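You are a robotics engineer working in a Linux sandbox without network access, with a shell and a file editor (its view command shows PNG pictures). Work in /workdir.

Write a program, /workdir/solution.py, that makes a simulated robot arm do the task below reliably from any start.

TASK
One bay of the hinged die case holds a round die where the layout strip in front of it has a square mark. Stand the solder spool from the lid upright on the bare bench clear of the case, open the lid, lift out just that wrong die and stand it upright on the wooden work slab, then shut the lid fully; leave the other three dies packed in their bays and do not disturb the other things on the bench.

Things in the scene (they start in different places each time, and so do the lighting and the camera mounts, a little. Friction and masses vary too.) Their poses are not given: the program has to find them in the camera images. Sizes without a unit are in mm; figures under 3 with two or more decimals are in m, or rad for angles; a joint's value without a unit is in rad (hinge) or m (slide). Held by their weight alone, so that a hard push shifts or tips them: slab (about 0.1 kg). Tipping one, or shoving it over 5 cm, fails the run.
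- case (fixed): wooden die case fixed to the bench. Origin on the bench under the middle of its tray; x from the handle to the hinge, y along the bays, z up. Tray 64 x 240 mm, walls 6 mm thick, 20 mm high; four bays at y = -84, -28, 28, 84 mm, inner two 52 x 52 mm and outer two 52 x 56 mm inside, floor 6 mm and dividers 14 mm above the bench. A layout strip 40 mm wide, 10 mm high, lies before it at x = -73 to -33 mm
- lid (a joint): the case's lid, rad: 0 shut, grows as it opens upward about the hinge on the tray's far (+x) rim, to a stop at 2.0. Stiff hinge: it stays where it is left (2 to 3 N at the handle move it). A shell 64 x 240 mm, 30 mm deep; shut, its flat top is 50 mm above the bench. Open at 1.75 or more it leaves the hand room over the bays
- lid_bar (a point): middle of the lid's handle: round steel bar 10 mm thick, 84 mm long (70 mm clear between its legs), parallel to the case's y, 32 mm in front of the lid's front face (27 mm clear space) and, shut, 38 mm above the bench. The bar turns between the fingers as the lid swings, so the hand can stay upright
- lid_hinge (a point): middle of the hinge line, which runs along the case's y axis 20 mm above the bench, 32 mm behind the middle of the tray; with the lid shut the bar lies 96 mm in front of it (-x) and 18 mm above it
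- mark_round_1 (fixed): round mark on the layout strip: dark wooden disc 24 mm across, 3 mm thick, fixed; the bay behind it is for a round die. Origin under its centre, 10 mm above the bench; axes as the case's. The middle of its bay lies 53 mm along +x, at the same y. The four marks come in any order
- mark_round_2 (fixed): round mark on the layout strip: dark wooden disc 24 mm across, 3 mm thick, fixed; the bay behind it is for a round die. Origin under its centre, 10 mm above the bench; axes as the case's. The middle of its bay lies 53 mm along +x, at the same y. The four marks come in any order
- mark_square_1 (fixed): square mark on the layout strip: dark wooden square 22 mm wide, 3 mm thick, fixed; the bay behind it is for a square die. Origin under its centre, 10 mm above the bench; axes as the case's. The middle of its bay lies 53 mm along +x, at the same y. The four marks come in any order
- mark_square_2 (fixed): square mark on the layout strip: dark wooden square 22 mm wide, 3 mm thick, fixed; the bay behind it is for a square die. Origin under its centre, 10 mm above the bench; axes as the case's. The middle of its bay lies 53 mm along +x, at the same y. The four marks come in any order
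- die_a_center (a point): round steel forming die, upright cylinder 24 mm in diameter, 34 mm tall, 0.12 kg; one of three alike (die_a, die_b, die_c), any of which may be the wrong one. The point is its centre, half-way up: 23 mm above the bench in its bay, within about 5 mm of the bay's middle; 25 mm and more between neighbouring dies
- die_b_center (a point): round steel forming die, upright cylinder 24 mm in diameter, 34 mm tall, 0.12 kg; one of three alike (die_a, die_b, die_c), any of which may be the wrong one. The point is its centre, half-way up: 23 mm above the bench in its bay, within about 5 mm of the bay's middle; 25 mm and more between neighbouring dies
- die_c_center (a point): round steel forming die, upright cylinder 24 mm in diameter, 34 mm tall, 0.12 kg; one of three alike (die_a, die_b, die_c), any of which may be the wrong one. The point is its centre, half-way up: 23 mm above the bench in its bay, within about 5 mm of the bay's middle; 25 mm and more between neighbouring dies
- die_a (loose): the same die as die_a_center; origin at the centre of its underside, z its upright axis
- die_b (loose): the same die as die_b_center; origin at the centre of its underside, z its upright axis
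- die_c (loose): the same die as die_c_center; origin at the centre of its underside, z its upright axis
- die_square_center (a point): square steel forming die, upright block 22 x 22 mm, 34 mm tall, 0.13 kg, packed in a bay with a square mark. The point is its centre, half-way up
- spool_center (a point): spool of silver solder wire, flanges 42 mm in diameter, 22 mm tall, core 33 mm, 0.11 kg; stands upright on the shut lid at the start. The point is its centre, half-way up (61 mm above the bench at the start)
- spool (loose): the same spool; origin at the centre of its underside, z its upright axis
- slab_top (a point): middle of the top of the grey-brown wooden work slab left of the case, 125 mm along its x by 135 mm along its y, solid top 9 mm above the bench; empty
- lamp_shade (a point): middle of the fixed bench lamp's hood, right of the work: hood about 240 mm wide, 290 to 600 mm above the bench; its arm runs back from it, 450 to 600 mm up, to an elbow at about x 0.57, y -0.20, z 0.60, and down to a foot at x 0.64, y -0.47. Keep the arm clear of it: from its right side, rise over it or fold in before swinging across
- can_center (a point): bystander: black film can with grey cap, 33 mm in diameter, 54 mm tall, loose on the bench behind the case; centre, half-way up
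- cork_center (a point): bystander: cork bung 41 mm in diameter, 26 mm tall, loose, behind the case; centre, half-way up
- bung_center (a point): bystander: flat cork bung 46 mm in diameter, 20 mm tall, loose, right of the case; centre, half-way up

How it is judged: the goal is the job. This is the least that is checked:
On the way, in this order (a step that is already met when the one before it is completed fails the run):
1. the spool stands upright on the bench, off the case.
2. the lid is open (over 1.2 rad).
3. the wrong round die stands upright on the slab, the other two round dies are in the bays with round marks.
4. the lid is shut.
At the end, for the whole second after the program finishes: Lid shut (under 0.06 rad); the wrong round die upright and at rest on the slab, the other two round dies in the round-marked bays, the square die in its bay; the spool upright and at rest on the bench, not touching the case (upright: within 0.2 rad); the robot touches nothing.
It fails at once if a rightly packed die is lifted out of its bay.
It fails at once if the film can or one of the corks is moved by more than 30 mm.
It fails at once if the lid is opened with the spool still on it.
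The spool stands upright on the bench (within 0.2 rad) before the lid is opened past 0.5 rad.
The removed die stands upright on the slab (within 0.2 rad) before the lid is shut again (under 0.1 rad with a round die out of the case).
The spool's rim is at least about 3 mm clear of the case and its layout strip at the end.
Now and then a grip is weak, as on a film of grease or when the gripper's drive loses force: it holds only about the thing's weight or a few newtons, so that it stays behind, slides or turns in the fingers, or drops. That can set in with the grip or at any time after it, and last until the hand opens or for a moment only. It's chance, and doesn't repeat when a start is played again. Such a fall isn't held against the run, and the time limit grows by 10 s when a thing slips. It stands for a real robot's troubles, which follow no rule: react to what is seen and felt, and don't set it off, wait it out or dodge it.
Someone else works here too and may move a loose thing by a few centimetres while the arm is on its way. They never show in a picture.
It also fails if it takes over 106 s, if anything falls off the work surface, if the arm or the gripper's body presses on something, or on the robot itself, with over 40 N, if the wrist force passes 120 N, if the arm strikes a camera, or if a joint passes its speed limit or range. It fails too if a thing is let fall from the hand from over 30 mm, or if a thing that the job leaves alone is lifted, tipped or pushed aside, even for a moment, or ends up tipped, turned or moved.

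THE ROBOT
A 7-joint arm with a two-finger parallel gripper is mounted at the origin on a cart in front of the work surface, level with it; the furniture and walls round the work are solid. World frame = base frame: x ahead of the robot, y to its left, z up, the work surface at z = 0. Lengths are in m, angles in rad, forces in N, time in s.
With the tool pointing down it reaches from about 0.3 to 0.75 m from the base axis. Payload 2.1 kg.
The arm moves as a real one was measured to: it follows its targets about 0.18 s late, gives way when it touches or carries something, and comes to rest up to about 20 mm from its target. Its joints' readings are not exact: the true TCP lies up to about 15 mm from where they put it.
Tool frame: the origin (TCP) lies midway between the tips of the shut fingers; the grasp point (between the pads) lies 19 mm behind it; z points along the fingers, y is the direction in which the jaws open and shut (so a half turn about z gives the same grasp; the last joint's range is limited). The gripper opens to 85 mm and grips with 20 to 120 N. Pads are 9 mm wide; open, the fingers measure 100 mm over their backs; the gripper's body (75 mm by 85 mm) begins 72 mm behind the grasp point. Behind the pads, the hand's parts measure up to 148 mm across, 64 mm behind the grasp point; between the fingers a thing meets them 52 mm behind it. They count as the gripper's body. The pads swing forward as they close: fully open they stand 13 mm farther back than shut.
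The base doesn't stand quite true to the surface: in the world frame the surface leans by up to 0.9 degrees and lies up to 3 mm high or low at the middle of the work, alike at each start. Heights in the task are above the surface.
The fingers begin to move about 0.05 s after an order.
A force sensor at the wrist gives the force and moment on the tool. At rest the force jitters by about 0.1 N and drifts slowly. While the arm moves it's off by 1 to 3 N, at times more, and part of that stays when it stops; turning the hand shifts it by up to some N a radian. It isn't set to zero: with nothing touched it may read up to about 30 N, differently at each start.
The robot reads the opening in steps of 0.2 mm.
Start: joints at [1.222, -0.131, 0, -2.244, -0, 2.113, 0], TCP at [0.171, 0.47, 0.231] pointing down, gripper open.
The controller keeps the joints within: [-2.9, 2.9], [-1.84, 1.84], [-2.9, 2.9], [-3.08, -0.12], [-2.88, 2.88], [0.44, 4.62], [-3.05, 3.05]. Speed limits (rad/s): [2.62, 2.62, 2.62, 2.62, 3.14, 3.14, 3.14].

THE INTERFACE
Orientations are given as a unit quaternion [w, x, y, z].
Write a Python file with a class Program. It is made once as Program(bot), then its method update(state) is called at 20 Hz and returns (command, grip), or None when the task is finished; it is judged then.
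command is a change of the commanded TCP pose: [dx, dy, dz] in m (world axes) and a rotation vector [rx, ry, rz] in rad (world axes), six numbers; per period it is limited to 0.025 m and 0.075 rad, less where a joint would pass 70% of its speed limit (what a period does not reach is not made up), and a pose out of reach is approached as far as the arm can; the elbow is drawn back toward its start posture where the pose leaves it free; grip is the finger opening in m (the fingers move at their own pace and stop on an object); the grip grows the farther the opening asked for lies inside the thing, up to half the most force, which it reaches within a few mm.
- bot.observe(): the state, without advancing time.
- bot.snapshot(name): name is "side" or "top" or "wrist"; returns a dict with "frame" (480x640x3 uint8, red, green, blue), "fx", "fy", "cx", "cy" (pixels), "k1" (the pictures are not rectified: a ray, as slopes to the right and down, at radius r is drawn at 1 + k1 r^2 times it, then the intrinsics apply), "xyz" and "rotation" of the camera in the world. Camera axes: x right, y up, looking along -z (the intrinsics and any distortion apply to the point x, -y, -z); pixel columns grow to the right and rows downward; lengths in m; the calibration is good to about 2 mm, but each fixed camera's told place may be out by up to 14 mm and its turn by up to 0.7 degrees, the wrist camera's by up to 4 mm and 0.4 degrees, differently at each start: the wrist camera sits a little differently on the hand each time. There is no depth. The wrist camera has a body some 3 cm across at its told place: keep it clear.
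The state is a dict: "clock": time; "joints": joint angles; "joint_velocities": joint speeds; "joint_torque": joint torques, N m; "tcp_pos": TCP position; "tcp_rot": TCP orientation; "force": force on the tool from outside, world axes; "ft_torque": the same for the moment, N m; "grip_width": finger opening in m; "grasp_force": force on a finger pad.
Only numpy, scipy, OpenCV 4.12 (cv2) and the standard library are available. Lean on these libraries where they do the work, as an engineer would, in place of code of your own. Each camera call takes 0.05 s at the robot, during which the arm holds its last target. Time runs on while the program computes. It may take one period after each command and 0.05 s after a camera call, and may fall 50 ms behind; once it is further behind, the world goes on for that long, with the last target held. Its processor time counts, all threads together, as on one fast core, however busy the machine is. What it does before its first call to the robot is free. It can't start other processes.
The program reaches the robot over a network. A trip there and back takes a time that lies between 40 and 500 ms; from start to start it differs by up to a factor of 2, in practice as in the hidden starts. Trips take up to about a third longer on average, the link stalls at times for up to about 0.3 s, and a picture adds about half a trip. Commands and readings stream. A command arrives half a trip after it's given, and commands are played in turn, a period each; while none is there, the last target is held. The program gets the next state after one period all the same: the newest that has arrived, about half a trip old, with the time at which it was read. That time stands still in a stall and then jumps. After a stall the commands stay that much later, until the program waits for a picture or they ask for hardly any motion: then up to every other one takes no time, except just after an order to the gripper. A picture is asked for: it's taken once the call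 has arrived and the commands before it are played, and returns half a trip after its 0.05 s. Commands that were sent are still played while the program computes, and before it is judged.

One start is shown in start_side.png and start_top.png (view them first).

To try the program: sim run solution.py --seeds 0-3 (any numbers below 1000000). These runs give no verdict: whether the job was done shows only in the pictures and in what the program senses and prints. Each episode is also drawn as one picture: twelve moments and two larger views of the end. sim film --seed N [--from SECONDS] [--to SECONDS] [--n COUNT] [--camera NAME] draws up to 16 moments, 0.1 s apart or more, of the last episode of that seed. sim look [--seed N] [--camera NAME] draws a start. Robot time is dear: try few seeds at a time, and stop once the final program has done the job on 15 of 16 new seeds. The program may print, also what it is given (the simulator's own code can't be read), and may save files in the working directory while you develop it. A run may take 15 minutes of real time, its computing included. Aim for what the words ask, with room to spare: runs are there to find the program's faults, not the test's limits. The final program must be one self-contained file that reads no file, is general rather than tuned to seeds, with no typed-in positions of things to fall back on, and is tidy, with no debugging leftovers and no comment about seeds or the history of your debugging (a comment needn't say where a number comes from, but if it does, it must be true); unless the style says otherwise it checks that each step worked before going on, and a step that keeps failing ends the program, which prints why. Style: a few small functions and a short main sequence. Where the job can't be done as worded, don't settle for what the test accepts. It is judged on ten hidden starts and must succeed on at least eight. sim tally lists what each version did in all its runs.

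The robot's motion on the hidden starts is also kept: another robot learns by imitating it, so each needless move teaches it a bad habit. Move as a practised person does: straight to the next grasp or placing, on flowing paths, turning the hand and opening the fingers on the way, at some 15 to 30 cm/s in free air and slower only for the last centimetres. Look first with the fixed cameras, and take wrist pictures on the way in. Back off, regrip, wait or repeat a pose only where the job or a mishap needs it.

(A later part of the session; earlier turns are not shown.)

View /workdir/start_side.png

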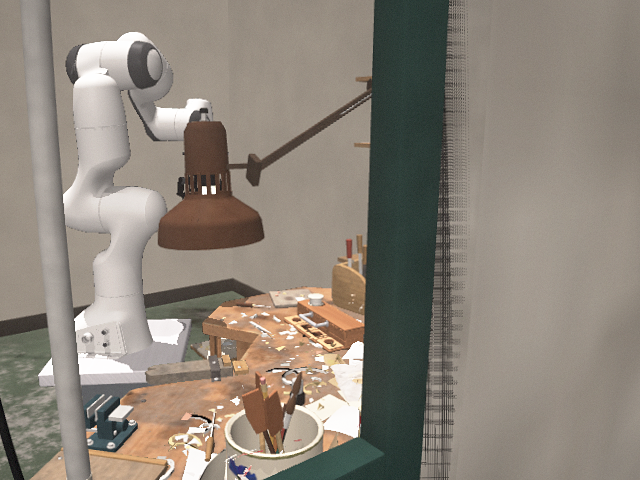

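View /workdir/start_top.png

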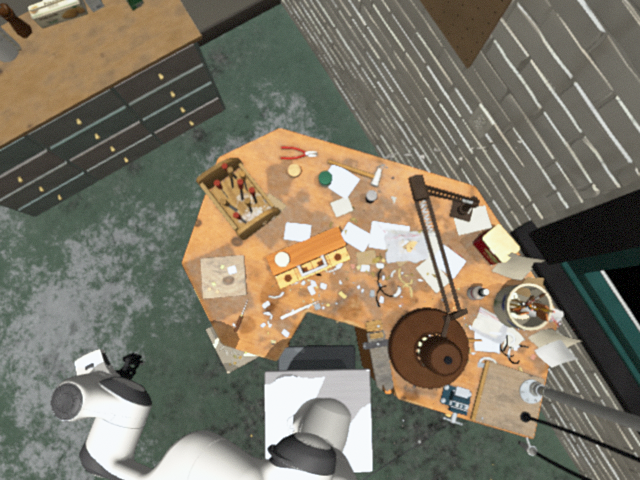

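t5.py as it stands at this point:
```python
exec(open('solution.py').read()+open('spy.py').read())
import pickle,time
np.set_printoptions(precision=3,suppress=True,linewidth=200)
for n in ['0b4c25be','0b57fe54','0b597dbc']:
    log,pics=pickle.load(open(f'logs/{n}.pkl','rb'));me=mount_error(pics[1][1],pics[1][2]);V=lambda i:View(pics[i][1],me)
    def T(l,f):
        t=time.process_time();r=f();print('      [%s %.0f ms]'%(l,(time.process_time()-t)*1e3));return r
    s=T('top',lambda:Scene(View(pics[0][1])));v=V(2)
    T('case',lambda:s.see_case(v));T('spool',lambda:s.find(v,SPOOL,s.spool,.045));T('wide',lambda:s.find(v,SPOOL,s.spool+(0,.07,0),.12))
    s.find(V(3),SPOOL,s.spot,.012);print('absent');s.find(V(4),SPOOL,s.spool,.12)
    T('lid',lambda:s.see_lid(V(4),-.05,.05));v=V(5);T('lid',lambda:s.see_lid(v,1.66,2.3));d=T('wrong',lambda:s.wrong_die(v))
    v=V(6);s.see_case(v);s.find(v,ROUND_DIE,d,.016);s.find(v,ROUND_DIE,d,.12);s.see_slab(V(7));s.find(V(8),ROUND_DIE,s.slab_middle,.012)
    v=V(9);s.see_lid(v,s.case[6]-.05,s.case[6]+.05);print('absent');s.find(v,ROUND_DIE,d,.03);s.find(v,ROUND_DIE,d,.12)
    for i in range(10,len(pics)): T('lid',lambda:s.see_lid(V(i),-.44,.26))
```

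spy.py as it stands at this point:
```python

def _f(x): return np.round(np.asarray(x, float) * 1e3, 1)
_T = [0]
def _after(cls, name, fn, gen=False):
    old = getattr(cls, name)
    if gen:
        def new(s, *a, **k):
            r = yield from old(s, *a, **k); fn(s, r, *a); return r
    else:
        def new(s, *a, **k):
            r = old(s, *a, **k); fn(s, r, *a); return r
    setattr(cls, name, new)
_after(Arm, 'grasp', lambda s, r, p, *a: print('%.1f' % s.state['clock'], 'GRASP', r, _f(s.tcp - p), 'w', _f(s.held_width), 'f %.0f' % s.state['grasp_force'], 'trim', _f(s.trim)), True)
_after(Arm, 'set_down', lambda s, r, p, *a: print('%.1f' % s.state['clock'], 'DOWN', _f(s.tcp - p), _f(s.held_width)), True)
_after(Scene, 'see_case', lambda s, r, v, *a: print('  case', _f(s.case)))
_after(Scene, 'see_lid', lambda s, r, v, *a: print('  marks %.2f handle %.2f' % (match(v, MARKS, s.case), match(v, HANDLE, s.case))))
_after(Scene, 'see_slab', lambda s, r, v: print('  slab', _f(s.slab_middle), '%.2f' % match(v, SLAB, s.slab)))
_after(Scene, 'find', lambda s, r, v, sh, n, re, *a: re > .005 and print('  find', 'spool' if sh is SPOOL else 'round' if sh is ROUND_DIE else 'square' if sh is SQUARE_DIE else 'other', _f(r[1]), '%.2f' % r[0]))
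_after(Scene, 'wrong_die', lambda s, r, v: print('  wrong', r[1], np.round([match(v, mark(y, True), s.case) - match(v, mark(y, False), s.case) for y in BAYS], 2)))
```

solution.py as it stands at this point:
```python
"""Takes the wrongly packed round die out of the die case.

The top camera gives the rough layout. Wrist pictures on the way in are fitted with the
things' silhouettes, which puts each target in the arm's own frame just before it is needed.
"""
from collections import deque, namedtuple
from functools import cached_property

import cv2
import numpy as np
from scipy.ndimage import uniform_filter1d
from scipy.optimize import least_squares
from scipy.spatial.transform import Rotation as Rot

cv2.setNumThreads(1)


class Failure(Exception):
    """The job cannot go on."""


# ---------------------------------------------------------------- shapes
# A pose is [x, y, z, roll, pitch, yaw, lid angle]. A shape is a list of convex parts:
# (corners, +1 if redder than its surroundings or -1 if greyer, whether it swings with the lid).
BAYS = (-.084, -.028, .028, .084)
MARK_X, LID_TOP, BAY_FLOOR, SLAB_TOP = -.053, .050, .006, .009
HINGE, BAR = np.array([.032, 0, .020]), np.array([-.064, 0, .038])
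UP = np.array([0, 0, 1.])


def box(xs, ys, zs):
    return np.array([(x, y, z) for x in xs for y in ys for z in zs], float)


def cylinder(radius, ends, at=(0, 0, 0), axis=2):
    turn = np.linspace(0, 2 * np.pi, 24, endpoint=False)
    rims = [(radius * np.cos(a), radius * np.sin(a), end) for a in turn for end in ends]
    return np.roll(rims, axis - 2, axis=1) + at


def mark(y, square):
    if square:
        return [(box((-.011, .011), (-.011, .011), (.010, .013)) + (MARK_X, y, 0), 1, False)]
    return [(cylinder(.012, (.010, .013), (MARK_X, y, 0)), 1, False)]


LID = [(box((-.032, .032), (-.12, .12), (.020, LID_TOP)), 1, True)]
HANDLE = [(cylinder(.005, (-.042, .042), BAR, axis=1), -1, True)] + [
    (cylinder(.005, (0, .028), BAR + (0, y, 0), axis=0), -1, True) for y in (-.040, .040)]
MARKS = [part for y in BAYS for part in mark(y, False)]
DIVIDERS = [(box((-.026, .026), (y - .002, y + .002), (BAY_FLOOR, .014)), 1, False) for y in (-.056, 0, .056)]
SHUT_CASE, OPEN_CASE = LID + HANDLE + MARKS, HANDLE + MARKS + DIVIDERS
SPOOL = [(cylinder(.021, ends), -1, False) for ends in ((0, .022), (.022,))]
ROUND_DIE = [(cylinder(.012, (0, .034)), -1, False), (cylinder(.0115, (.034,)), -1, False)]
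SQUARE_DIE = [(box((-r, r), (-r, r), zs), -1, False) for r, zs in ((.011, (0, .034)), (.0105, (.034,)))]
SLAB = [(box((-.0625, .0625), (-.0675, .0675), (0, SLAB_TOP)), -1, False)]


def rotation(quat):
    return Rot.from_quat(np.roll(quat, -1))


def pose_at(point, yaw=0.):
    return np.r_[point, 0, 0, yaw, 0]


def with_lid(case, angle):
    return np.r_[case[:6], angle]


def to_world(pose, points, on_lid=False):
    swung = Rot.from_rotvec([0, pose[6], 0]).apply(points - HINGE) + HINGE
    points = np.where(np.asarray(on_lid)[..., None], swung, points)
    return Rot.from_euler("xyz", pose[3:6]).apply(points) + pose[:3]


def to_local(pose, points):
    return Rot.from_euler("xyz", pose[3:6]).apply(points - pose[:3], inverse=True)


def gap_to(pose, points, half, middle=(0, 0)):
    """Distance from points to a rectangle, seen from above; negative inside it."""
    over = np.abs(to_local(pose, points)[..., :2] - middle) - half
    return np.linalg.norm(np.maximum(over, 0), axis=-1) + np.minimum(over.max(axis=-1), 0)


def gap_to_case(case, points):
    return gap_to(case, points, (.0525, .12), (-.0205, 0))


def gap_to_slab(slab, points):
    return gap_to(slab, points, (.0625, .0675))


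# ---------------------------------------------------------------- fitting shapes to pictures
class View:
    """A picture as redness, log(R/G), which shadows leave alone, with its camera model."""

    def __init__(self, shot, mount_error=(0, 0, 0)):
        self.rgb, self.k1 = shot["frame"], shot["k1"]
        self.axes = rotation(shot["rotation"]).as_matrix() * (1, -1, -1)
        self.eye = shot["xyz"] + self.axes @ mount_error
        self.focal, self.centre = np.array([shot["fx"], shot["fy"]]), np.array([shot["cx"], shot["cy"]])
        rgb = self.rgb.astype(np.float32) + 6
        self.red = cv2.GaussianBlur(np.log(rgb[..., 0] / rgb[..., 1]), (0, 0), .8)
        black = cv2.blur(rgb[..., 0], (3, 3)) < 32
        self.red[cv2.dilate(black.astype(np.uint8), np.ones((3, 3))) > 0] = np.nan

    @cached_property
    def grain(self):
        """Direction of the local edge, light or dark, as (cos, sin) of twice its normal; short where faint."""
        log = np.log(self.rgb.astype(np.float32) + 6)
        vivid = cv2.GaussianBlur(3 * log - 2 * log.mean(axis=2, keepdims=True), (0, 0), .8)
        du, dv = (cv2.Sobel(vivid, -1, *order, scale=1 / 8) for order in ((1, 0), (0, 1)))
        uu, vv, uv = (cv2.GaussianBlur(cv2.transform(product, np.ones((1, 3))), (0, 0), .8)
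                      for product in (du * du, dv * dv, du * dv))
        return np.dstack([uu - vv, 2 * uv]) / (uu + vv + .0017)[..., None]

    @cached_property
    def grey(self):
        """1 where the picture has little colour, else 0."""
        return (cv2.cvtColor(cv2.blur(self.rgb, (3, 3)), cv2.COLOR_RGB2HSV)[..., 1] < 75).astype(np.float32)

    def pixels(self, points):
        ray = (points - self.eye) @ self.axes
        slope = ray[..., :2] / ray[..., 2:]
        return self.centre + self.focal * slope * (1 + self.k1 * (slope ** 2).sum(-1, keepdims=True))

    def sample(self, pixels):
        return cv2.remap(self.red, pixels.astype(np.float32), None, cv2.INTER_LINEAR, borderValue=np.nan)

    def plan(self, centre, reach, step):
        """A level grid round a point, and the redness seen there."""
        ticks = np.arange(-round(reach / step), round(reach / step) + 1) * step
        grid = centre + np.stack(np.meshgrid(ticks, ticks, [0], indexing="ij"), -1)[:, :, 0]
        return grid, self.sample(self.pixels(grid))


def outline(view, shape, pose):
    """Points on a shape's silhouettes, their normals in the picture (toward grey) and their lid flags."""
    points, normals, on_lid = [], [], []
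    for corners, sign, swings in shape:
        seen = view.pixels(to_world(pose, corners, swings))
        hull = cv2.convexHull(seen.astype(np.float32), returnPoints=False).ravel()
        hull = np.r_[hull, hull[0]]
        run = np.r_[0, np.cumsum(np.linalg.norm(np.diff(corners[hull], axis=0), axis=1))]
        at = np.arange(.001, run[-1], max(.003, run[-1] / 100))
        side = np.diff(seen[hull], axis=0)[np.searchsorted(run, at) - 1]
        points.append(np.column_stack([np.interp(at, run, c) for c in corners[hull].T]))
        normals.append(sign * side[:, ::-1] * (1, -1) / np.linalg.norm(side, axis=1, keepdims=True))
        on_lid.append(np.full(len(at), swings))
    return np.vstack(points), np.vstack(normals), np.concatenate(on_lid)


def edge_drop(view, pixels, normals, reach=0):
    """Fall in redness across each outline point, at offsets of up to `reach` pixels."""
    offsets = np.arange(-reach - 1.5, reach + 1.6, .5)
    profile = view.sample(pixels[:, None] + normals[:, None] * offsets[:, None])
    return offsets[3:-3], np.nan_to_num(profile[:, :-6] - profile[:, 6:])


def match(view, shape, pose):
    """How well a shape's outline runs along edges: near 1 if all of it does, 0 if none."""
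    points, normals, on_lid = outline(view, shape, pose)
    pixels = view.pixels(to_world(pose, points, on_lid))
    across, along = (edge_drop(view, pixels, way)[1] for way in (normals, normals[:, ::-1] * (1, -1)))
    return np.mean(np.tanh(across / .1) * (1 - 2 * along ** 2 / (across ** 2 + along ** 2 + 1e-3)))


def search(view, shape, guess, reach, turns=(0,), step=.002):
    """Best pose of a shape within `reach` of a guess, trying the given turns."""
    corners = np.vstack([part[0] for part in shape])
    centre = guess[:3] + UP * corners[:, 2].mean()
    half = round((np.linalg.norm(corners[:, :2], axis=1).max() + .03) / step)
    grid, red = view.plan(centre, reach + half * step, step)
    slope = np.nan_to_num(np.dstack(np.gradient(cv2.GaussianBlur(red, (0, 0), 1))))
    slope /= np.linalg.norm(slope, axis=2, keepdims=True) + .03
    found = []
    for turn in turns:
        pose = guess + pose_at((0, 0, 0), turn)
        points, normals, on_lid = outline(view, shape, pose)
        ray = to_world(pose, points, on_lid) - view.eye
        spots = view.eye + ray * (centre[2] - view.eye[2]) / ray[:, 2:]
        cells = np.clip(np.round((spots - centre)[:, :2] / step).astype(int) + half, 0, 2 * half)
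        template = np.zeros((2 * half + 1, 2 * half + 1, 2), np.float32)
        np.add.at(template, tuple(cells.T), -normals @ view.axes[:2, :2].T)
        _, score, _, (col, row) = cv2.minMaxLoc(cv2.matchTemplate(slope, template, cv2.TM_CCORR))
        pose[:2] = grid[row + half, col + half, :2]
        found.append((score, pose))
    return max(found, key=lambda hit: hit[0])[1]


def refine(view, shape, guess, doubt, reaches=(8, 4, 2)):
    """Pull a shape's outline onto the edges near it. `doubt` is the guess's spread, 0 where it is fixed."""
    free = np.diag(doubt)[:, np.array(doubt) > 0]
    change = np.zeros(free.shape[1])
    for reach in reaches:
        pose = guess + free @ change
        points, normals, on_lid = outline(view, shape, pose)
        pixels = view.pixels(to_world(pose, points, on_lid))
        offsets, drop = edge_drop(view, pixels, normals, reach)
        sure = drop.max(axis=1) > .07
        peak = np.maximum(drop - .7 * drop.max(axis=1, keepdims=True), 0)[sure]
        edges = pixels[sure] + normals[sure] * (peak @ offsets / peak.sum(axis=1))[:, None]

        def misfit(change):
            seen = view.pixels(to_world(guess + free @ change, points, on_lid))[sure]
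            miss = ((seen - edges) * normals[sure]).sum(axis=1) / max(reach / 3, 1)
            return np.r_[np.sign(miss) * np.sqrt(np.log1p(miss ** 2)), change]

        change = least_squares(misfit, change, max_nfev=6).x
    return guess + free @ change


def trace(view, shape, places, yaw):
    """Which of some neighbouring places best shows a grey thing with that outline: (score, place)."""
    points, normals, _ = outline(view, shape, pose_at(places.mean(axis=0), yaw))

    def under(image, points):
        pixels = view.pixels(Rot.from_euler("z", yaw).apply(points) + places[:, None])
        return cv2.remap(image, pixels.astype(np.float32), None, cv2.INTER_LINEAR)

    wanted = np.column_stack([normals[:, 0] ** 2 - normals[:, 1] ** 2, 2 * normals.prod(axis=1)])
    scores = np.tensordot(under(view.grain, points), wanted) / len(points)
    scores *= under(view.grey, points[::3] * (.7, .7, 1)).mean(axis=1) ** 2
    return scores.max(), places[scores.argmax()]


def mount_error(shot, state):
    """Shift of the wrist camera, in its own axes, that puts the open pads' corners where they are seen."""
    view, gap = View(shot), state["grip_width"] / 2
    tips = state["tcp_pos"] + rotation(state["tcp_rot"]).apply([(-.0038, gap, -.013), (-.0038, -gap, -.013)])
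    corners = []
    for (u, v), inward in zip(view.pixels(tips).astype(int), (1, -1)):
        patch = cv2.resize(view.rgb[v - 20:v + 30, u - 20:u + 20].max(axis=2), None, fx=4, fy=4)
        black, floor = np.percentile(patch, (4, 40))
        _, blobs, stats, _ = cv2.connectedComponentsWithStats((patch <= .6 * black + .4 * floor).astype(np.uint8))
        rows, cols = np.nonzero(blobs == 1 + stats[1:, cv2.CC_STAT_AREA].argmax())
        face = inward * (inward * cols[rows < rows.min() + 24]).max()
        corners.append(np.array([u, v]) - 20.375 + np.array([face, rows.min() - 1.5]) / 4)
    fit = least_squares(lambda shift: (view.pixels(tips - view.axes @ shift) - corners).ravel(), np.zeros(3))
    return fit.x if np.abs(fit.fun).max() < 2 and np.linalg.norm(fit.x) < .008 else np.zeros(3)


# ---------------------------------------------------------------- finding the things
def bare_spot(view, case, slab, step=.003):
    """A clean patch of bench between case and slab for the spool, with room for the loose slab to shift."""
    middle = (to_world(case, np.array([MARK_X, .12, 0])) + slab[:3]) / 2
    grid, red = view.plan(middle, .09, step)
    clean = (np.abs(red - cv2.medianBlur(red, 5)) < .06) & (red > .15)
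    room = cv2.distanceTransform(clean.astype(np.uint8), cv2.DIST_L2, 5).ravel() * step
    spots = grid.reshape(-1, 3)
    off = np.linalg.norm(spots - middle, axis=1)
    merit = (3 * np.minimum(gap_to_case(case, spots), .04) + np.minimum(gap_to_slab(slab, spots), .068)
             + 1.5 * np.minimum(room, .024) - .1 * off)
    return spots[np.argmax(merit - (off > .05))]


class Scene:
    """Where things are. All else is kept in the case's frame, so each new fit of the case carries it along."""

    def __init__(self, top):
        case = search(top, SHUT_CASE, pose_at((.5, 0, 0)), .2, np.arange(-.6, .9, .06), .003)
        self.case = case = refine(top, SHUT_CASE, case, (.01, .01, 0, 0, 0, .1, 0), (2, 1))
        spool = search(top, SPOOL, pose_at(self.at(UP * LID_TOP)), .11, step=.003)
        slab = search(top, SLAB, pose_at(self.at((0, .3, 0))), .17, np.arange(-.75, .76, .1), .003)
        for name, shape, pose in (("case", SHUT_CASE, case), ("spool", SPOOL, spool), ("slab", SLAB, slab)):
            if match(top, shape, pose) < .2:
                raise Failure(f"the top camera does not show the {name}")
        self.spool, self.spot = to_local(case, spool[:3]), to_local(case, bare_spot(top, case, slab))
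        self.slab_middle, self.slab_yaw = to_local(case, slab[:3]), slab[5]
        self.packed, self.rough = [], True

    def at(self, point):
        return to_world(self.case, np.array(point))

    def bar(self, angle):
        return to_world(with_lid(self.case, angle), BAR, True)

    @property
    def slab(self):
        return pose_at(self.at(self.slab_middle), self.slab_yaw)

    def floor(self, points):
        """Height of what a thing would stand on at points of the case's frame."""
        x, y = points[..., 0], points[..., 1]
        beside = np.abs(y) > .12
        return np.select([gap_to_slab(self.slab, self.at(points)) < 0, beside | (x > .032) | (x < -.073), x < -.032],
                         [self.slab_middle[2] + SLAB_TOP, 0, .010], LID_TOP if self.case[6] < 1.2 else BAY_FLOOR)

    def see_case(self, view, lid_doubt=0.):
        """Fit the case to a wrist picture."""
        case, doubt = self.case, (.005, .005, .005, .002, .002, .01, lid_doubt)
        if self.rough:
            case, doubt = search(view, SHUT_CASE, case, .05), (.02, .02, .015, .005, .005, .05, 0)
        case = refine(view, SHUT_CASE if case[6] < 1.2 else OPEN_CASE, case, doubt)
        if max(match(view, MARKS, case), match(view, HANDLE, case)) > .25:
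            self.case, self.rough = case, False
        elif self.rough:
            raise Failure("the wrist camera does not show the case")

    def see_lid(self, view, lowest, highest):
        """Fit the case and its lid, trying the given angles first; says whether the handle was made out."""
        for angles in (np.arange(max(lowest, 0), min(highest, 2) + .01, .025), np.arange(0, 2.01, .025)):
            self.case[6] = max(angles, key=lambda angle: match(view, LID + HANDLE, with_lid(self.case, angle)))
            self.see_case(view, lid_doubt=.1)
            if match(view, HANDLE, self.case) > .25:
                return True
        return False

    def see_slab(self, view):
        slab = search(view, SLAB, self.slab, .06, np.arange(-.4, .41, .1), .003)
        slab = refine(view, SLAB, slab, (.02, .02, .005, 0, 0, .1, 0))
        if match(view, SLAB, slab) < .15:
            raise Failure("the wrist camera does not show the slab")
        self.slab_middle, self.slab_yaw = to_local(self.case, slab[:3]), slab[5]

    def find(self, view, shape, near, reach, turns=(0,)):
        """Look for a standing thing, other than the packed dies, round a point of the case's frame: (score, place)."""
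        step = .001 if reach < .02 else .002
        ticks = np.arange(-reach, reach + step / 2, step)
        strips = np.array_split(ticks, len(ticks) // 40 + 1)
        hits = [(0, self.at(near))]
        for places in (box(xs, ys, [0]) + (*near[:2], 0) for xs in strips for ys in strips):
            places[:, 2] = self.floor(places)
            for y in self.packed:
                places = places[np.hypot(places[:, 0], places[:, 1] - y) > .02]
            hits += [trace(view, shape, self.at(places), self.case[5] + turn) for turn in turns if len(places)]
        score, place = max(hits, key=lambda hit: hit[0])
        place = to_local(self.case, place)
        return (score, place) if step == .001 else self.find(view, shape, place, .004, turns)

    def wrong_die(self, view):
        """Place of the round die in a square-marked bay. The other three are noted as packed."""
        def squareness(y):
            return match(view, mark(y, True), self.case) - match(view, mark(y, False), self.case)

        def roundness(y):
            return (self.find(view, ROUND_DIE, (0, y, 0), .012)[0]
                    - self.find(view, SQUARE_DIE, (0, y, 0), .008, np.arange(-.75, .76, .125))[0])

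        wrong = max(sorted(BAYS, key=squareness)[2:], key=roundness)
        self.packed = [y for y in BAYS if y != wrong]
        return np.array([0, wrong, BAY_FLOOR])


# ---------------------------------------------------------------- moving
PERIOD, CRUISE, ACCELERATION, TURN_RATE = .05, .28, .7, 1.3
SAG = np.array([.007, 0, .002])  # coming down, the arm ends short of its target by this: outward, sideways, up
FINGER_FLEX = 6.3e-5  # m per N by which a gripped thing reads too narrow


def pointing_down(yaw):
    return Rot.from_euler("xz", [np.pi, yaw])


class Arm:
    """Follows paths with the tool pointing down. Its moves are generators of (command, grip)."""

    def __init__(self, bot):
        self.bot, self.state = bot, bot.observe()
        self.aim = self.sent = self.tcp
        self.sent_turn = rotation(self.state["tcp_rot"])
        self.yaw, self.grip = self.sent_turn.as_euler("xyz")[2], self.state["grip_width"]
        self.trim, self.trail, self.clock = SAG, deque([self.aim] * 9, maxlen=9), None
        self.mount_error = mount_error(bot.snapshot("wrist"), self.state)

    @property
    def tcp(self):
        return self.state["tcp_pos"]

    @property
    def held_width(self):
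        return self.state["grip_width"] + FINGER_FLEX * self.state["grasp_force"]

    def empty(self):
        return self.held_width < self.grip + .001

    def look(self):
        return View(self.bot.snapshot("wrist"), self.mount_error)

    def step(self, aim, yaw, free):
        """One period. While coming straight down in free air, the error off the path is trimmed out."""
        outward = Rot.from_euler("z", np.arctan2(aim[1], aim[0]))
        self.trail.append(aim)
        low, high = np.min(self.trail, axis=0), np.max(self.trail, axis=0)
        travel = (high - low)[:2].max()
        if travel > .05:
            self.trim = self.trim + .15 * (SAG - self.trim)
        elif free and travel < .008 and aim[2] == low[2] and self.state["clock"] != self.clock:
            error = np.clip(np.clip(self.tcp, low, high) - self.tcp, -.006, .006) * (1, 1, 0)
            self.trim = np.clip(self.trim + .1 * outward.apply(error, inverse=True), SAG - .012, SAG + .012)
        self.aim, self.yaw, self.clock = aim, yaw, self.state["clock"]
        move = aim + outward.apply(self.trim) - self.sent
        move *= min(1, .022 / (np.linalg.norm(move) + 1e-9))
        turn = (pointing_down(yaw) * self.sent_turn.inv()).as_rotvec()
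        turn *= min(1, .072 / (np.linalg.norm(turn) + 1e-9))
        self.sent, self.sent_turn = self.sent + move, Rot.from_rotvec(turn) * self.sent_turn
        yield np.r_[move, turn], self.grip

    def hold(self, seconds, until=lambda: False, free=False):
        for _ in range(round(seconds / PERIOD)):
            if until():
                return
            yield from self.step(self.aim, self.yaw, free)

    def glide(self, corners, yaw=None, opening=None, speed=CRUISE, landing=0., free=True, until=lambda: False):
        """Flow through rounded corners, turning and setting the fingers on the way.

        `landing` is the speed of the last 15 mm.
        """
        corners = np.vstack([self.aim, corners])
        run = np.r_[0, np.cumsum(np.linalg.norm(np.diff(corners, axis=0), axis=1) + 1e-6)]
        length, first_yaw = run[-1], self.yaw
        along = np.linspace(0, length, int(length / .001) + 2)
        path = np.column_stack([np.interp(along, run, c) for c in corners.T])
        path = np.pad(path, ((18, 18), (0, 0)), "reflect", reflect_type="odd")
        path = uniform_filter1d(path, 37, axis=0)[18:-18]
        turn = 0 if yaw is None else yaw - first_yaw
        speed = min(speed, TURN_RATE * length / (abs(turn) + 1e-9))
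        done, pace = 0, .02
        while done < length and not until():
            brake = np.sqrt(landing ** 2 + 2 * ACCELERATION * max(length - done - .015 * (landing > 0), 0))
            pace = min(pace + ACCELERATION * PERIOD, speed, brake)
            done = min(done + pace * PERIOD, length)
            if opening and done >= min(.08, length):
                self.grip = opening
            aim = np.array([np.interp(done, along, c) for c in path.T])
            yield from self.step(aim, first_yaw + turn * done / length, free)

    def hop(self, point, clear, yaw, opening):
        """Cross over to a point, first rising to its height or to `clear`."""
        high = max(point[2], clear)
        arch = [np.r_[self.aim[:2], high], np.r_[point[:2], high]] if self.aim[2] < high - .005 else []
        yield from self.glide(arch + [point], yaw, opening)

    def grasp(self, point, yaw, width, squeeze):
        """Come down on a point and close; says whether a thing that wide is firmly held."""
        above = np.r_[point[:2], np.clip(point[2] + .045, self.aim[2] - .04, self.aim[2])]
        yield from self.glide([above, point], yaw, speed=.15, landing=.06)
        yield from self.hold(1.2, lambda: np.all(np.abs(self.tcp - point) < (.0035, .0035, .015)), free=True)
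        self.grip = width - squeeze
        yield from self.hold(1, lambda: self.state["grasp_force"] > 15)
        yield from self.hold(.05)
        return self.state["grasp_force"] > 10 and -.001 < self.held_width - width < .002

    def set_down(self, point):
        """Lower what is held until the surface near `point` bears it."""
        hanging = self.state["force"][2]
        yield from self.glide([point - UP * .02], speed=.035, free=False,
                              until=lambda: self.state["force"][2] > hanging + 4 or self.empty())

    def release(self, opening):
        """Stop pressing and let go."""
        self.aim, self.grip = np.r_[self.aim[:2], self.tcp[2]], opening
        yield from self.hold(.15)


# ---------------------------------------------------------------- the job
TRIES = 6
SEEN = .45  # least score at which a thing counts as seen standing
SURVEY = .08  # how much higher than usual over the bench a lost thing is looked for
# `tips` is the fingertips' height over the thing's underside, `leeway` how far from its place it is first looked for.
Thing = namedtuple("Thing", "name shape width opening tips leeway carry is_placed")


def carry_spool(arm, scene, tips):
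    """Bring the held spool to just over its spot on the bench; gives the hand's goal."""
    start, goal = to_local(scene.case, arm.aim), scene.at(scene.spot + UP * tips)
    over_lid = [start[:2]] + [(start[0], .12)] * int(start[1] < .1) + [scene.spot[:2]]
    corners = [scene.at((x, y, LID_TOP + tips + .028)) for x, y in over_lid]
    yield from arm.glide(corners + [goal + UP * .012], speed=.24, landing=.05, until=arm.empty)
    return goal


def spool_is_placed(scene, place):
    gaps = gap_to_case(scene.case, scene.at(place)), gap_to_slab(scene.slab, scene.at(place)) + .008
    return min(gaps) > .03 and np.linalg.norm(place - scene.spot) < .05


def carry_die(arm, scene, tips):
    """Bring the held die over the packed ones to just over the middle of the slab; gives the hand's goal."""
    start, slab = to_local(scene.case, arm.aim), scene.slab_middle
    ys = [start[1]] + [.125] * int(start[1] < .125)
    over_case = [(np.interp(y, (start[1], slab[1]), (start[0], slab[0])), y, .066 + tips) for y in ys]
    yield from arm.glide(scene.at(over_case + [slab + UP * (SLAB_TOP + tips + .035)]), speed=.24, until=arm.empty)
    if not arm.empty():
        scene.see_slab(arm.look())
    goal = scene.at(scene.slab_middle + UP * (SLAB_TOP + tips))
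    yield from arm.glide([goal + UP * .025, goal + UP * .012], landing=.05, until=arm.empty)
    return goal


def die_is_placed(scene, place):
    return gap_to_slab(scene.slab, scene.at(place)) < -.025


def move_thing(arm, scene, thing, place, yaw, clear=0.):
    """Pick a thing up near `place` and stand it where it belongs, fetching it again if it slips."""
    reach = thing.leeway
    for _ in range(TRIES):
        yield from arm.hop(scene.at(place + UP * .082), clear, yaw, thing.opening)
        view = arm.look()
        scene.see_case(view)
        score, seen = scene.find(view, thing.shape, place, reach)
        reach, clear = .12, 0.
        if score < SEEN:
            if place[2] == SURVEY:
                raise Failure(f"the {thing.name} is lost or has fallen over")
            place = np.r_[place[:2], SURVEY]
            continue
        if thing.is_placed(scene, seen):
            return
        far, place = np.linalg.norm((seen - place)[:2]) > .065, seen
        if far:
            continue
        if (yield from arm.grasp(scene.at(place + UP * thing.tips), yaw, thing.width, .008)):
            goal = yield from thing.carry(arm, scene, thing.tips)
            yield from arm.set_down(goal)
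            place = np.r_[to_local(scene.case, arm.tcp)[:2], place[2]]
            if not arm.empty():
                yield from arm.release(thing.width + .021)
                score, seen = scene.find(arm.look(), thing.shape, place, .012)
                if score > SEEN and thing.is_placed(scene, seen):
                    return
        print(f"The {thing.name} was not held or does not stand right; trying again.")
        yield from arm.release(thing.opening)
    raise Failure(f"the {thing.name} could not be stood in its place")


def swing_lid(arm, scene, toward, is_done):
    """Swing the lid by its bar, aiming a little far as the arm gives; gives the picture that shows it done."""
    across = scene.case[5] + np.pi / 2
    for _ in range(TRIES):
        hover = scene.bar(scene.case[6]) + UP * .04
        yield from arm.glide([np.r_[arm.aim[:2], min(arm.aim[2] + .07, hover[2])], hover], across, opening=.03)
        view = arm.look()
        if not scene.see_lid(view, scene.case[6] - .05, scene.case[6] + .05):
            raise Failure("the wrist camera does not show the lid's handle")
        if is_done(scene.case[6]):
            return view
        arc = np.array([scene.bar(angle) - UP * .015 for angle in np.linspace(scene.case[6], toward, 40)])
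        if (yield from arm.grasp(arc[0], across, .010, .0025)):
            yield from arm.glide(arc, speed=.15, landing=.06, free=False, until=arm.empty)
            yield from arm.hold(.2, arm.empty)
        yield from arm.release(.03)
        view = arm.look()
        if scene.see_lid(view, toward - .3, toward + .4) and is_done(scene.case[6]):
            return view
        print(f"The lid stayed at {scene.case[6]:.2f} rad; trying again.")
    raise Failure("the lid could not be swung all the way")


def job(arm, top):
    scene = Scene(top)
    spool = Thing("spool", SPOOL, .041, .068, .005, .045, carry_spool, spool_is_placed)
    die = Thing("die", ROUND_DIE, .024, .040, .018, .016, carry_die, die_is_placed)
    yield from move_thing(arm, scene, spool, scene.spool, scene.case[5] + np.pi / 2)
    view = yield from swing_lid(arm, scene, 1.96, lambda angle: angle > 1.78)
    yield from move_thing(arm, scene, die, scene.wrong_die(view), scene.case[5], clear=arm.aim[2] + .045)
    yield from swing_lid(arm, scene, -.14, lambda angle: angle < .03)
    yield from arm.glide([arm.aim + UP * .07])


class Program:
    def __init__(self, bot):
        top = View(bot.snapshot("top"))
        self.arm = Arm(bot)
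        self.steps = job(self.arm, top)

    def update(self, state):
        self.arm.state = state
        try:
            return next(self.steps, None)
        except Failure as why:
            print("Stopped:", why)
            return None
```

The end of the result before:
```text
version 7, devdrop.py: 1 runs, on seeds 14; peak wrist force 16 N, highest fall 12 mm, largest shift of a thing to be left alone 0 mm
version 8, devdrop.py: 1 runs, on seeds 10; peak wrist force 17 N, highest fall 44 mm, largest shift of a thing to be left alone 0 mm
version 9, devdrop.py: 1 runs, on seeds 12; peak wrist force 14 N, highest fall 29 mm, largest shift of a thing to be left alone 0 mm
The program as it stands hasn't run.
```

```bash
cd /workdir; cat > t7.py <<'E'
import pickle,cv2,numpy as np
def crop(f,i,u,v,r=45): 
    im=pickle.load(open(f,'rb'))[1][i][1]['frame'][v-r:v+r,u-r:u+r,::-1]
    return cv2.resize(np.clip(im*1.5,0,255).astype(np.uint8),(450,450),interpolation=cv2.INTER_CUBIC)
cv2.imwrite('w.png',np.hstack([crop('dropB.pkl',8,297,243),crop('dropA.pkl',9,115,150+130) if 0 else crop('dropA.pkl',8,65,332),crop('logs/0b4c25be.pkl',8,290,290),crop('logs/0b369a62.pkl',9,45,265)]))
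E
python3 t7.py
```

View /workdir/w.png

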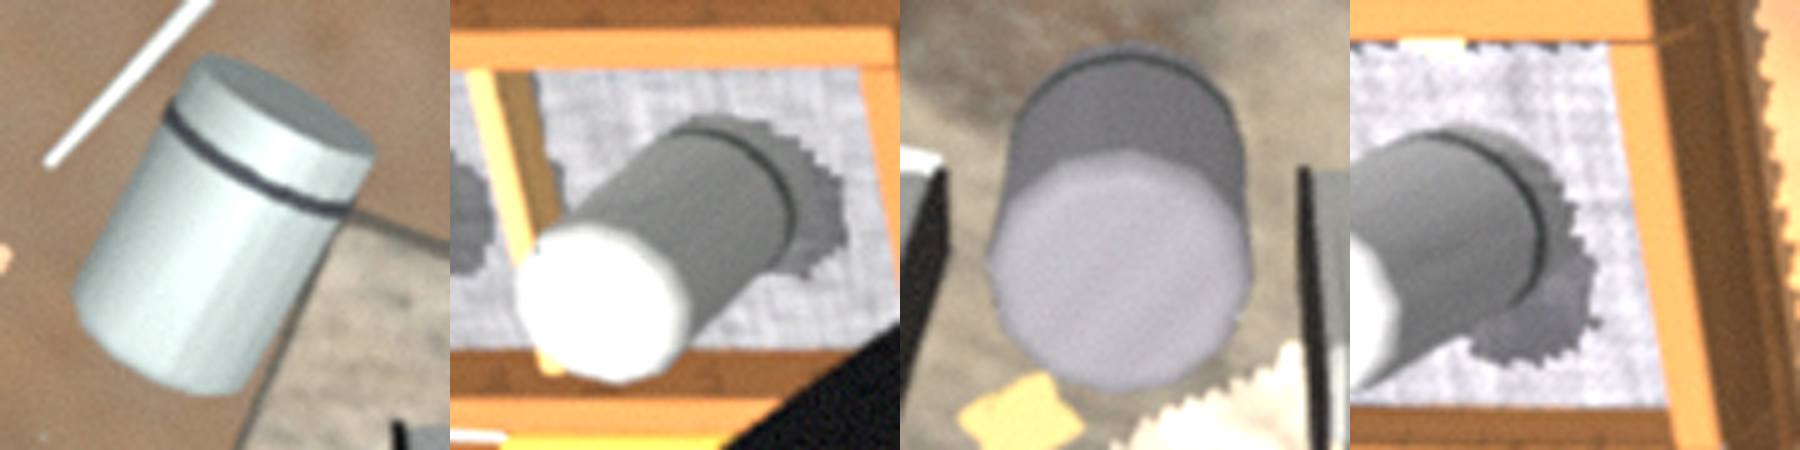

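```bash
cd /workdir; python3 - <<'E'
s=open('solution.py').read()
def rep(a,b):
    global s
    assert a in s,a
    s=s.replace(a,b)
def between(a,b,new):
    global s
    i=s.index(a);j=s.index(b,i);s=s[:i]+new+s[j:]
rep("SQUARE_DIE = [","LYING_DIE = [(cylinder(.012, (-.017, .017), (0, 0, .012), axis=0), -1, False)]\nSQUARE_DIE = [")
rep('''        return (cv2.cvtColor(cv2.blur(self.rgb, (3, 3)), cv2.COLOR_RGB2HSV)[..., 1] < 75).astype(np.float32)''',
'''        saturation = cv2.cvtColor(cv2.blur(self.rgb, (3, 3)), cv2.COLOR_RGB2HSV)[..., 1]
        return ((saturation < 75) & (np.abs(self.red) < .1)).astype(np.float32)''')
rep('''with that outline: (score, place)."""''','''with that outline."""''')
rep("points[::3] * (.7, .7, 1)).mean","points[::3] * .7 + points.mean(axis=0) * .3).mean")
rep("    return scores.max(), places[scores.argmax()]","    return Sighting(scores.max(), places[scores.argmax()], yaw)")
rep('''class View:''','''Sighting = namedtuple("Sighting", "score place yaw")


class View:''')
between("    def find(","    def wrong_die",'''    def find(self, view, shape, near, reach, turns=(0,)):
        """Best sighting of a thing, other than the packed dies, round a point; places are in the case's frame."""
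        step = .001 if reach < .02 else .002
        ticks = np.arange(-reach, reach + step / 2, step)
        strips = np.array_split(ticks, len(ticks) // 40 + 1)
        hits = [Sighting(0, self.at(near), 0)]
        for places in (box(xs, ys, [0]) + (*near[:2], 0) for xs in strips for ys in strips):
            places[:, 2] = self.floor(places)
            for y in self.packed:
                places = places[np.hypot(places[:, 0], places[:, 1] - y) > .02]
            hits += [trace(view, shape, self.at(places), self.case[5] + turn) for turn in turns if len(places)]
        best = max(hits, key=lambda hit: hit.score)
        best = best._replace(place=to_local(self.case, best.place))
        return best if step == .001 else self.find(view, shape, best.place, .004, turns)

    def foot_yaw(self, view, die):
        """Direction in which the underside of a lying die points: the end with the dark groove."""
        def darkest(yaw):
            ridge = box(np.linspace(.008, .014, 13), (-.004, 0, .004), [.0235])
            pixels = view.pixels(to_world(pose_at(self.at(die.place), yaw), ridge)).reshape(13, 3, 2)
            return cv2.remap(view.rgb, pixels.astype(np.float32), None, cv2.INTER_LINEAR).mean(axis=(1, 2)).min()

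        return min(die.yaw, die.yaw + np.pi, key=darkest)

''')
rep(".012)[0]",".012).score");rep(".125))[0])",".125)).score)")
# lean
between("def pointing_down","class Arm","")
rep('"""Follows paths with the tool pointing down. Its','"""Follows paths with the tool down, turned by a yaw and leant about the jaws\' axis. Its')
rep('''        self.yaw, self.grip = self.sent_turn.as_euler("xyz")[2], self.state["grip_width"]''','''        self.angles, self.grip = np.array([0, self.sent_turn.as_euler("xyz")[2]]), self.state["grip_width"]''')
rep("def step(self, aim, yaw, free)","def step(self, aim, angles, free)")
rep("self.aim, self.yaw, self.clock = aim, yaw,","self.aim, self.angles, self.clock = aim, angles,")
rep("(pointing_down(yaw) * self",'(Rot.from_euler("xyz", [np.pi, *angles]) * self')
rep("self.step(self.aim, self.yaw, free)","self.step(self.aim, self.angles, free)")
rep("yaw=None, opening=None, speed=CRUISE, landing=0., free=True, until=lambda: False):","yaw=None, opening=None, lean=0., speed=CRUISE, landing=0., free=True,\n              until=lambda: False):")
rep("length, first_yaw = run[-1], self.yaw","length, first = run[-1], self.angles")
rep("turn = 0 if yaw is None else yaw - first_yaw","turn = np.array([lean, first[1] if yaw is None else yaw]) - first")
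rep("(abs(turn) + 1e-9))\n        done","(np.linalg.norm(turn) + 1e-9))\n        done")
rep("first_yaw + turn * done","first + turn * done")
rep("def grasp(self, point, yaw, width, squeeze):","def grasp(self, point, yaw, width, squeeze, lean=0.):")
rep("yaw, speed=.15, landing=.06)","yaw, lean=lean, speed=.15, landing=.06)")
rep("[point - UP * .02], speed=.035,","[point - UP * .02], lean=self.angles[0], speed=.035,")
between("def move_thing","def swing_lid",'''def right_die(arm, scene, view, near):
    """If the die lies on its side near a point, pick it up there and lean the hand over to stand it on the slab."""
    turns = np.arange(0, np.pi, .2)
    die = scene.find(view, LYING_DIE, near, SEARCH, turns)
    if die.score < max(SEEN, scene.find(view, ROUND_DIE, near, SEARCH).score):
        return False
    print("The die has fallen over; standing it up.")
    outward = np.arctan2(*scene.at(die.place)[1::-1])
    yaw = outward + np.clip((scene.foot_yaw(view, die) - outward + np.pi) % (2 * np.pi) - np.pi, -2.9, 2.9)
    yield from arm.hop(scene.at(die.place + UP * .09), 0, yaw, .044)
    die = scene.find(arm.look(), LYING_DIE, die.place, .018, turns)
    if (yield from arm.grasp(scene.at(die.place + UP * .005), yaw, .024, .008, lean=-.3)):
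        sideways = np.arctan2(*scene.slab[1::-1]) + np.pi / 2
        yield from arm.hop(scene.slab[:3] + UP * .11, 0, sideways, None)
        scene.see_slab(arm.look())
        goal = scene.slab[:3] + UP * (SLAB_TOP + .015)
        yield from arm.glide([goal + UP * .02], lean=1.2, speed=.04)
        yield from arm.set_down(goal)
    yield from arm.release(.05)
    yield from arm.glide([arm.aim + UP * .05], lean=arm.angles[0], speed=.1)
    yield from arm.glide([arm.aim + UP * .05], speed=.04)
    return True


def move_thing(arm, scene, thing, place, yaw, clear=0.):
    """Pick a thing up near `place` and stand it where it belongs, fetching it again if it slips."""
    for attempt in range(TRIES):
        yield from arm.hop(scene.at(place + UP * .082), 0 if attempt else clear, yaw, thing.opening)
        view = arm.look()
        scene.see_case(view)
        if attempt and thing.shape is ROUND_DIE and (yield from right_die(arm, scene, view, place)):
            place = np.r_[to_local(scene.case, arm.aim)[:2], SLAB_TOP]
            continue
        seen = scene.find(view, thing.shape, place, SEARCH if attempt else thing.leeway)
        if seen.score < SEEN:
            if place[2] == SURVEY:
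                raise Failure(f"the {thing.name} is nowhere to be seen standing")
            place = np.r_[place[:2], SURVEY]
            continue
        if thing.is_placed(scene, seen.place):
            return
        far, place = np.linalg.norm((seen.place - place)[:2]) > .065, seen.place
        if not far and (yield from transfer(arm, scene, thing, place, yaw)):
            return
        place = place if far else np.r_[to_local(scene.case, arm.tcp)[:2], place[2]]
    raise Failure(f"the {thing.name} could not be stood in its place")


''')
rep("def right_die(",'''def transfer(arm, scene, thing, place, yaw):
    """Grasp a standing thing, carry it and set it down; says whether it is then seen standing where it belongs."""
    if (yield from arm.grasp(scene.at(place + UP * thing.tips), yaw, thing.width, .008)):
        goal = yield from thing.carry(arm, scene, thing.tips)
        yield from arm.set_down(goal)
        if not arm.empty():
            yield from arm.release(thing.width + .021)
            seen = scene.find(arm.look(), thing.shape, to_local(scene.case, arm.tcp), .012)
            if seen.score > SEEN and thing.is_placed(scene, seen.place):
                return True
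    print(f"The {thing.name} was not held or does not stand right; trying again.")
    arm.grip = thing.opening
    return False


def right_die(''')
rep("SURVEY = .08  # how much higher than usual over the bench a lost thing is looked for","SEARCH, SURVEY = .14, .08  # how far round, and from how much higher up, a lost thing is looked for")
rep("TRIES = 6","TRIES = 7")
open('solution.py','w').write(s)
s=open('spy.py').read()
rep("else 'other', _f(r[1]), '%.2f' % r[0])","else 'lying', _f(r[1]), '%.2f' % r[0], '%.2f' % r[2])")
open('spy.py','w').write(s)
s=open('wrap.py').read()
rep("a.yaw","a.angles")
open('wrap.py','w').write(s)
E
cat > t8.py <<'E'
exec(open('solution.py').read()+open('spy.py').read())
import pickle,time
np.set_printoptions(precision=3,suppress=True,linewidth=200)
for n,ids in (('dropA.pkl',(7,8,9,10)),('dropB.pkl',(7,8,9)),('logs/0b588452.pkl',(7,9)),('logs/0b5f25a7.pkl',(6,8))):
    log,pics=pickle.load(open(n,'rb'));me=mount_error(pics[1][1],pics[1][2]);V=lambda i:View(pics[i][1],me);print(n)
    s=Scene(View(pics[0][1]));s.see_case(V(2));k=6 if '8452' in n else 5;v=V(k);s.see_lid(v,1.66,2.3);d=s.wrong_die(v)
    for i in ids:
        v=V(i);s.see_case(v);near=to_local(s.case,pics[i][2]['tcp_pos']);t=time.process_time()
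        l=s.find(v,LYING_DIE,near,SEARCH,np.arange(0,np.pi,.2));s.find(v,ROUND_DIE,near,SEARCH);print('     pic',i,'foot %.2f'%s.foot_yaw(v,l),'%.2f s'%(time.process_time()-t))
E
python3 t8.py; python3 t5.py 2>&1| grep -E "find|absent|wrong" | head -60
```

```text
dropA.pkl
  case [541.8 -23.    4.8  -4.4  -1.7 109.8   0. ]
  case [ 540.5  -25.2    5.4   -8.2   -2.6  110.9 1955.8]
  marks 0.60 handle 0.46
  find round [ -3. -87.   6.] 0.52 0.11
  find square [ -3. -86.   6.] 0.77 -0.01
  find round [ -2. -30.   6.] 0.71 0.11
  find square [ -3. -23.   6.] 0.46 0.11
  wrong -0.028 [ 0.25  0.31 -0.39 -0.31]
  case [ 540.5  -24.3    7.    -8.6   -2.8  107.6 1955.8]
  find lying [ -5.6 -36.8   6. ] 0.54 0.11
  find round [ -1.6 -32.8   6. ] 0.69 0.11
     pic 7 foot 0.11 1.00 s
  case [ 540.5  -24.3    7.    -8.6   -2.8  107.6 1955.8]
  find lying [ 34.7 241.1  -0. ] 0.88 2.11
  find round [-78.3 290.1   9. ] 0.38 0.11
     pic 8 foot 5.25 1.01 s
  case [ 540.5  -24.3    7.    -8.6   -2.8  107.6 1955.8]
  find lying [-45.8 272.    9. ] 0.56 1.51
  find round [-77.8 292.    9. ] 0.45 0.11
     pic 9 foot 1.51 1.05 s
  case [ 547.9  -25.6    4.3   -9.5   -3.2   96.6 1955.8]
  find lying [ 28.9 240.7   0. ] 0.88 2.10
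  find round [-86.1 291.7   9. ] 0.60 0.10
     pic 10 foot 5.24 1.02 s
dropB.pkl
  case [508.3 -36.9   3.9 -12.7   3.2 375.    0. ]
  case [ 509.1  -36.8    5.6  -15.5    2.3  376.4 1948.4]
  marks 0.61 handle 0.40
  find round [  3. -29.   6.] 0.77 0.38
  find square [  3. -29.   6.] 0.49 -0.12
  find round [-5. 25.  6.] 0.48 0.38
  find square [-3. 26.  6.] 0.78 0.13
  wrong -0.028 [-0.35  0.34  0.36 -0.31]
  case [ 509.1  -36.8    5.6  -15.5    2.3  376.4 1948.4]
  find lying [-24.9 297.7   9. ] 0.75 2.98
  find round [-21.9 297.7   9. ] 0.60 0.38
     pic 7 foot 2.98 1.05 s
  case [ 509.1  -36.8    5.6  -15.5    2.3  376.4 1948.4]
  find lying [-27.4 298.6   9. ] 0.65 2.98
  find round [-27.4 298.6   9. ] 0.55 0.38
     pic 8 foot 2.98 1.03 s
  case [ 509.1  -36.8    5.6  -15.5    2.3  376.4 1948.4]
  find lying [108.5 372.3   9. ] 0.68 0.98
  find round [-27.5 298.3   9. ] 0.50 0.38
     pic 9 foot 0.98 1.03 s
logs/0b588452.pkl
  case [539.1 -35.3   4.2 -16.2   8.3 370.6   0. ]
  case [ 540.1  -35.1    6.2  -20.7    7.3  372.6 1969.9]
  marks 0.56 handle 0.47
  find round [  1. -24.   6.] 0.47 0.37
  find square [  1. -27.   6.] 0.74 0.37
  find round [-0. 29.  6.] 0.65 0.37
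  find square [-2. 28.  6.] 0.40 0.37
  wrong 0.028 [-0.38  0.35  0.35 -0.24]
  case [ 541.   -34.3    7.3  -21.8    6.7  371.7 1969.9]
  find lying [ 7.4 35.   6. ] 0.46 1.77
  find round [-0.6 30.   6. ] 0.63 0.37
     pic 7 foot 1.77 0.98 s
  case [ 541.   -34.3    7.3  -21.8    6.7  371.7 1969.9]
  find lying [-39.5 387.1  -0. ] 0.44 1.57
  find round [  5.5 331.1   9. ] 0.69 0.37
     pic 9 foot 4.71 1.04 s
logs/0b5f25a7.pkl
  case [536.7 -20.2   3.7 -14.9   6.2 328.9   0. ]
  case [ 537.1  -19.9    5.7  -17.2    5.5  328.6 1969.1]
  marks 0.46 handle 0.43
  find round [ -0. -83.   6.] 0.73 0.33
  find square [ -3. -82.   6.] 0.47 0.20
  find round [ -5. -22.   6.] 0.46 0.33
  find square [ -2. -30.   6.] 0.78 0.58
  wrong -0.084 [ 0.25  0.31 -0.25 -0.19]
  case [ 535.9  -21.     4.3  -17.4    5.4  320.8 1969.1]
  find lying [ -6.7 -82.4   6. ] 0.50 0.32
  find round [ -1.7 -83.4   6. ] 0.69 0.32
     pic 6 foot 3.46 1.00 s
  case [ 535.9  -21.     4.3  -17.4    5.4  320.8 1969.1]
  find lying [ -6.1 336.1   9. ] 0.48 0.32
  find round [ -7.1 337.1   9. ] 0.77 0.32
     pic 8 foot 3.46 1.06 s
  find spool [-5.6 34.2 50. ] 0.92 0.34
  find spool [-5.6 34.2 50. ] 0.92 0.34
  find spool [-41.4 191.8   0. ] 0.07 0.34
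absent
  find spool [66.4 50.2  0. ] 0.24 0.34
  find round [  0. -86.   6.] 0.78 0.34
  find square [ -3. -86.   6.] 0.56 0.34
  find round [12. 72.  6.] 0.03 0.34
  find square [-6. 76.  6.] 0.03 0.47
  wrong -0.084 [ 0.27 -0.29 -0.31  0.29]
      [wrong 70 ms]
  find round [ -2. -86.   6.] 0.69 0.35
  find round [ -2. -86.   6.] 0.69 0.35
  find round [  4.7 317.3  12.5] 0.71 0.35
absent
  find round [ -8. -69.   6.] 0.51 0.34
  find round [ 18. -16.   6.] 0.29 0.34
  find spool [ 3.7 -7.3 50. ] 0.92 0.15
  find spool [ 3.7 -7.3 50. ] 0.92 0.15
  find spool [-64.2 171.6  -0. ] 0.51 0.15
absent
  find spool [-48.3 -21.3  10. ] 0.14 0.15
  find round [ -1. -27.   6.] 0.50 0.15
  find square [ -2. -29.   6.] 0.76 0.03
  find round [ 1. 25.  6.] 0.75 0.15
  find square [-1. 26.  6.] 0.50 0.15
  wrong 0.028 [-0.35  0.35  0.37 -0.32]
      [wrong 70 ms]
  find round [-0. 25.  6.] 0.68 0.15
  find round [ 0. 25.  6.] 0.67 0.15
  find round [-62.6 300.5  11.3] 0.75 0.15
absent
  find round [-10.  31.   6.] 0.38 0.15
  find round [16. 11.  6.] 0.38 0.15
  find spool [ -5.2 -38.7  50. ] 0.95 0.14
  find spool [ -5.2 -38.7  50. ] 0.95 0.14
  find spool [-81.6 171.4   0. ] 0.87 0.14
absent
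  find spool [-47.2 -21.7  10. ] 0.16 0.14
  find round [  0. -30.   6.] 0.68 0.14
  find square [  0. -30.   6.] 0.46 -0.36
  find round [-2. 27.  6.] 0.38 0.14
  find square [ 1. 26.  6.] 0.59 -0.11
  wrong -0.028 [-0.43  0.36  0.4  -0.34]
      [wrong 67 ms]
  find round [ -1. -29.   6.] 0.58 0.14
  find round [ -1. -29.   6.] 0.58 0.14
  find round [-35.7 283.8  12.2] 0.58 0.14
absent
  find round [ -4. -43.   6.] 0.38 0.14
  find round [  17. -101.    6.] 0.24 0.14
```

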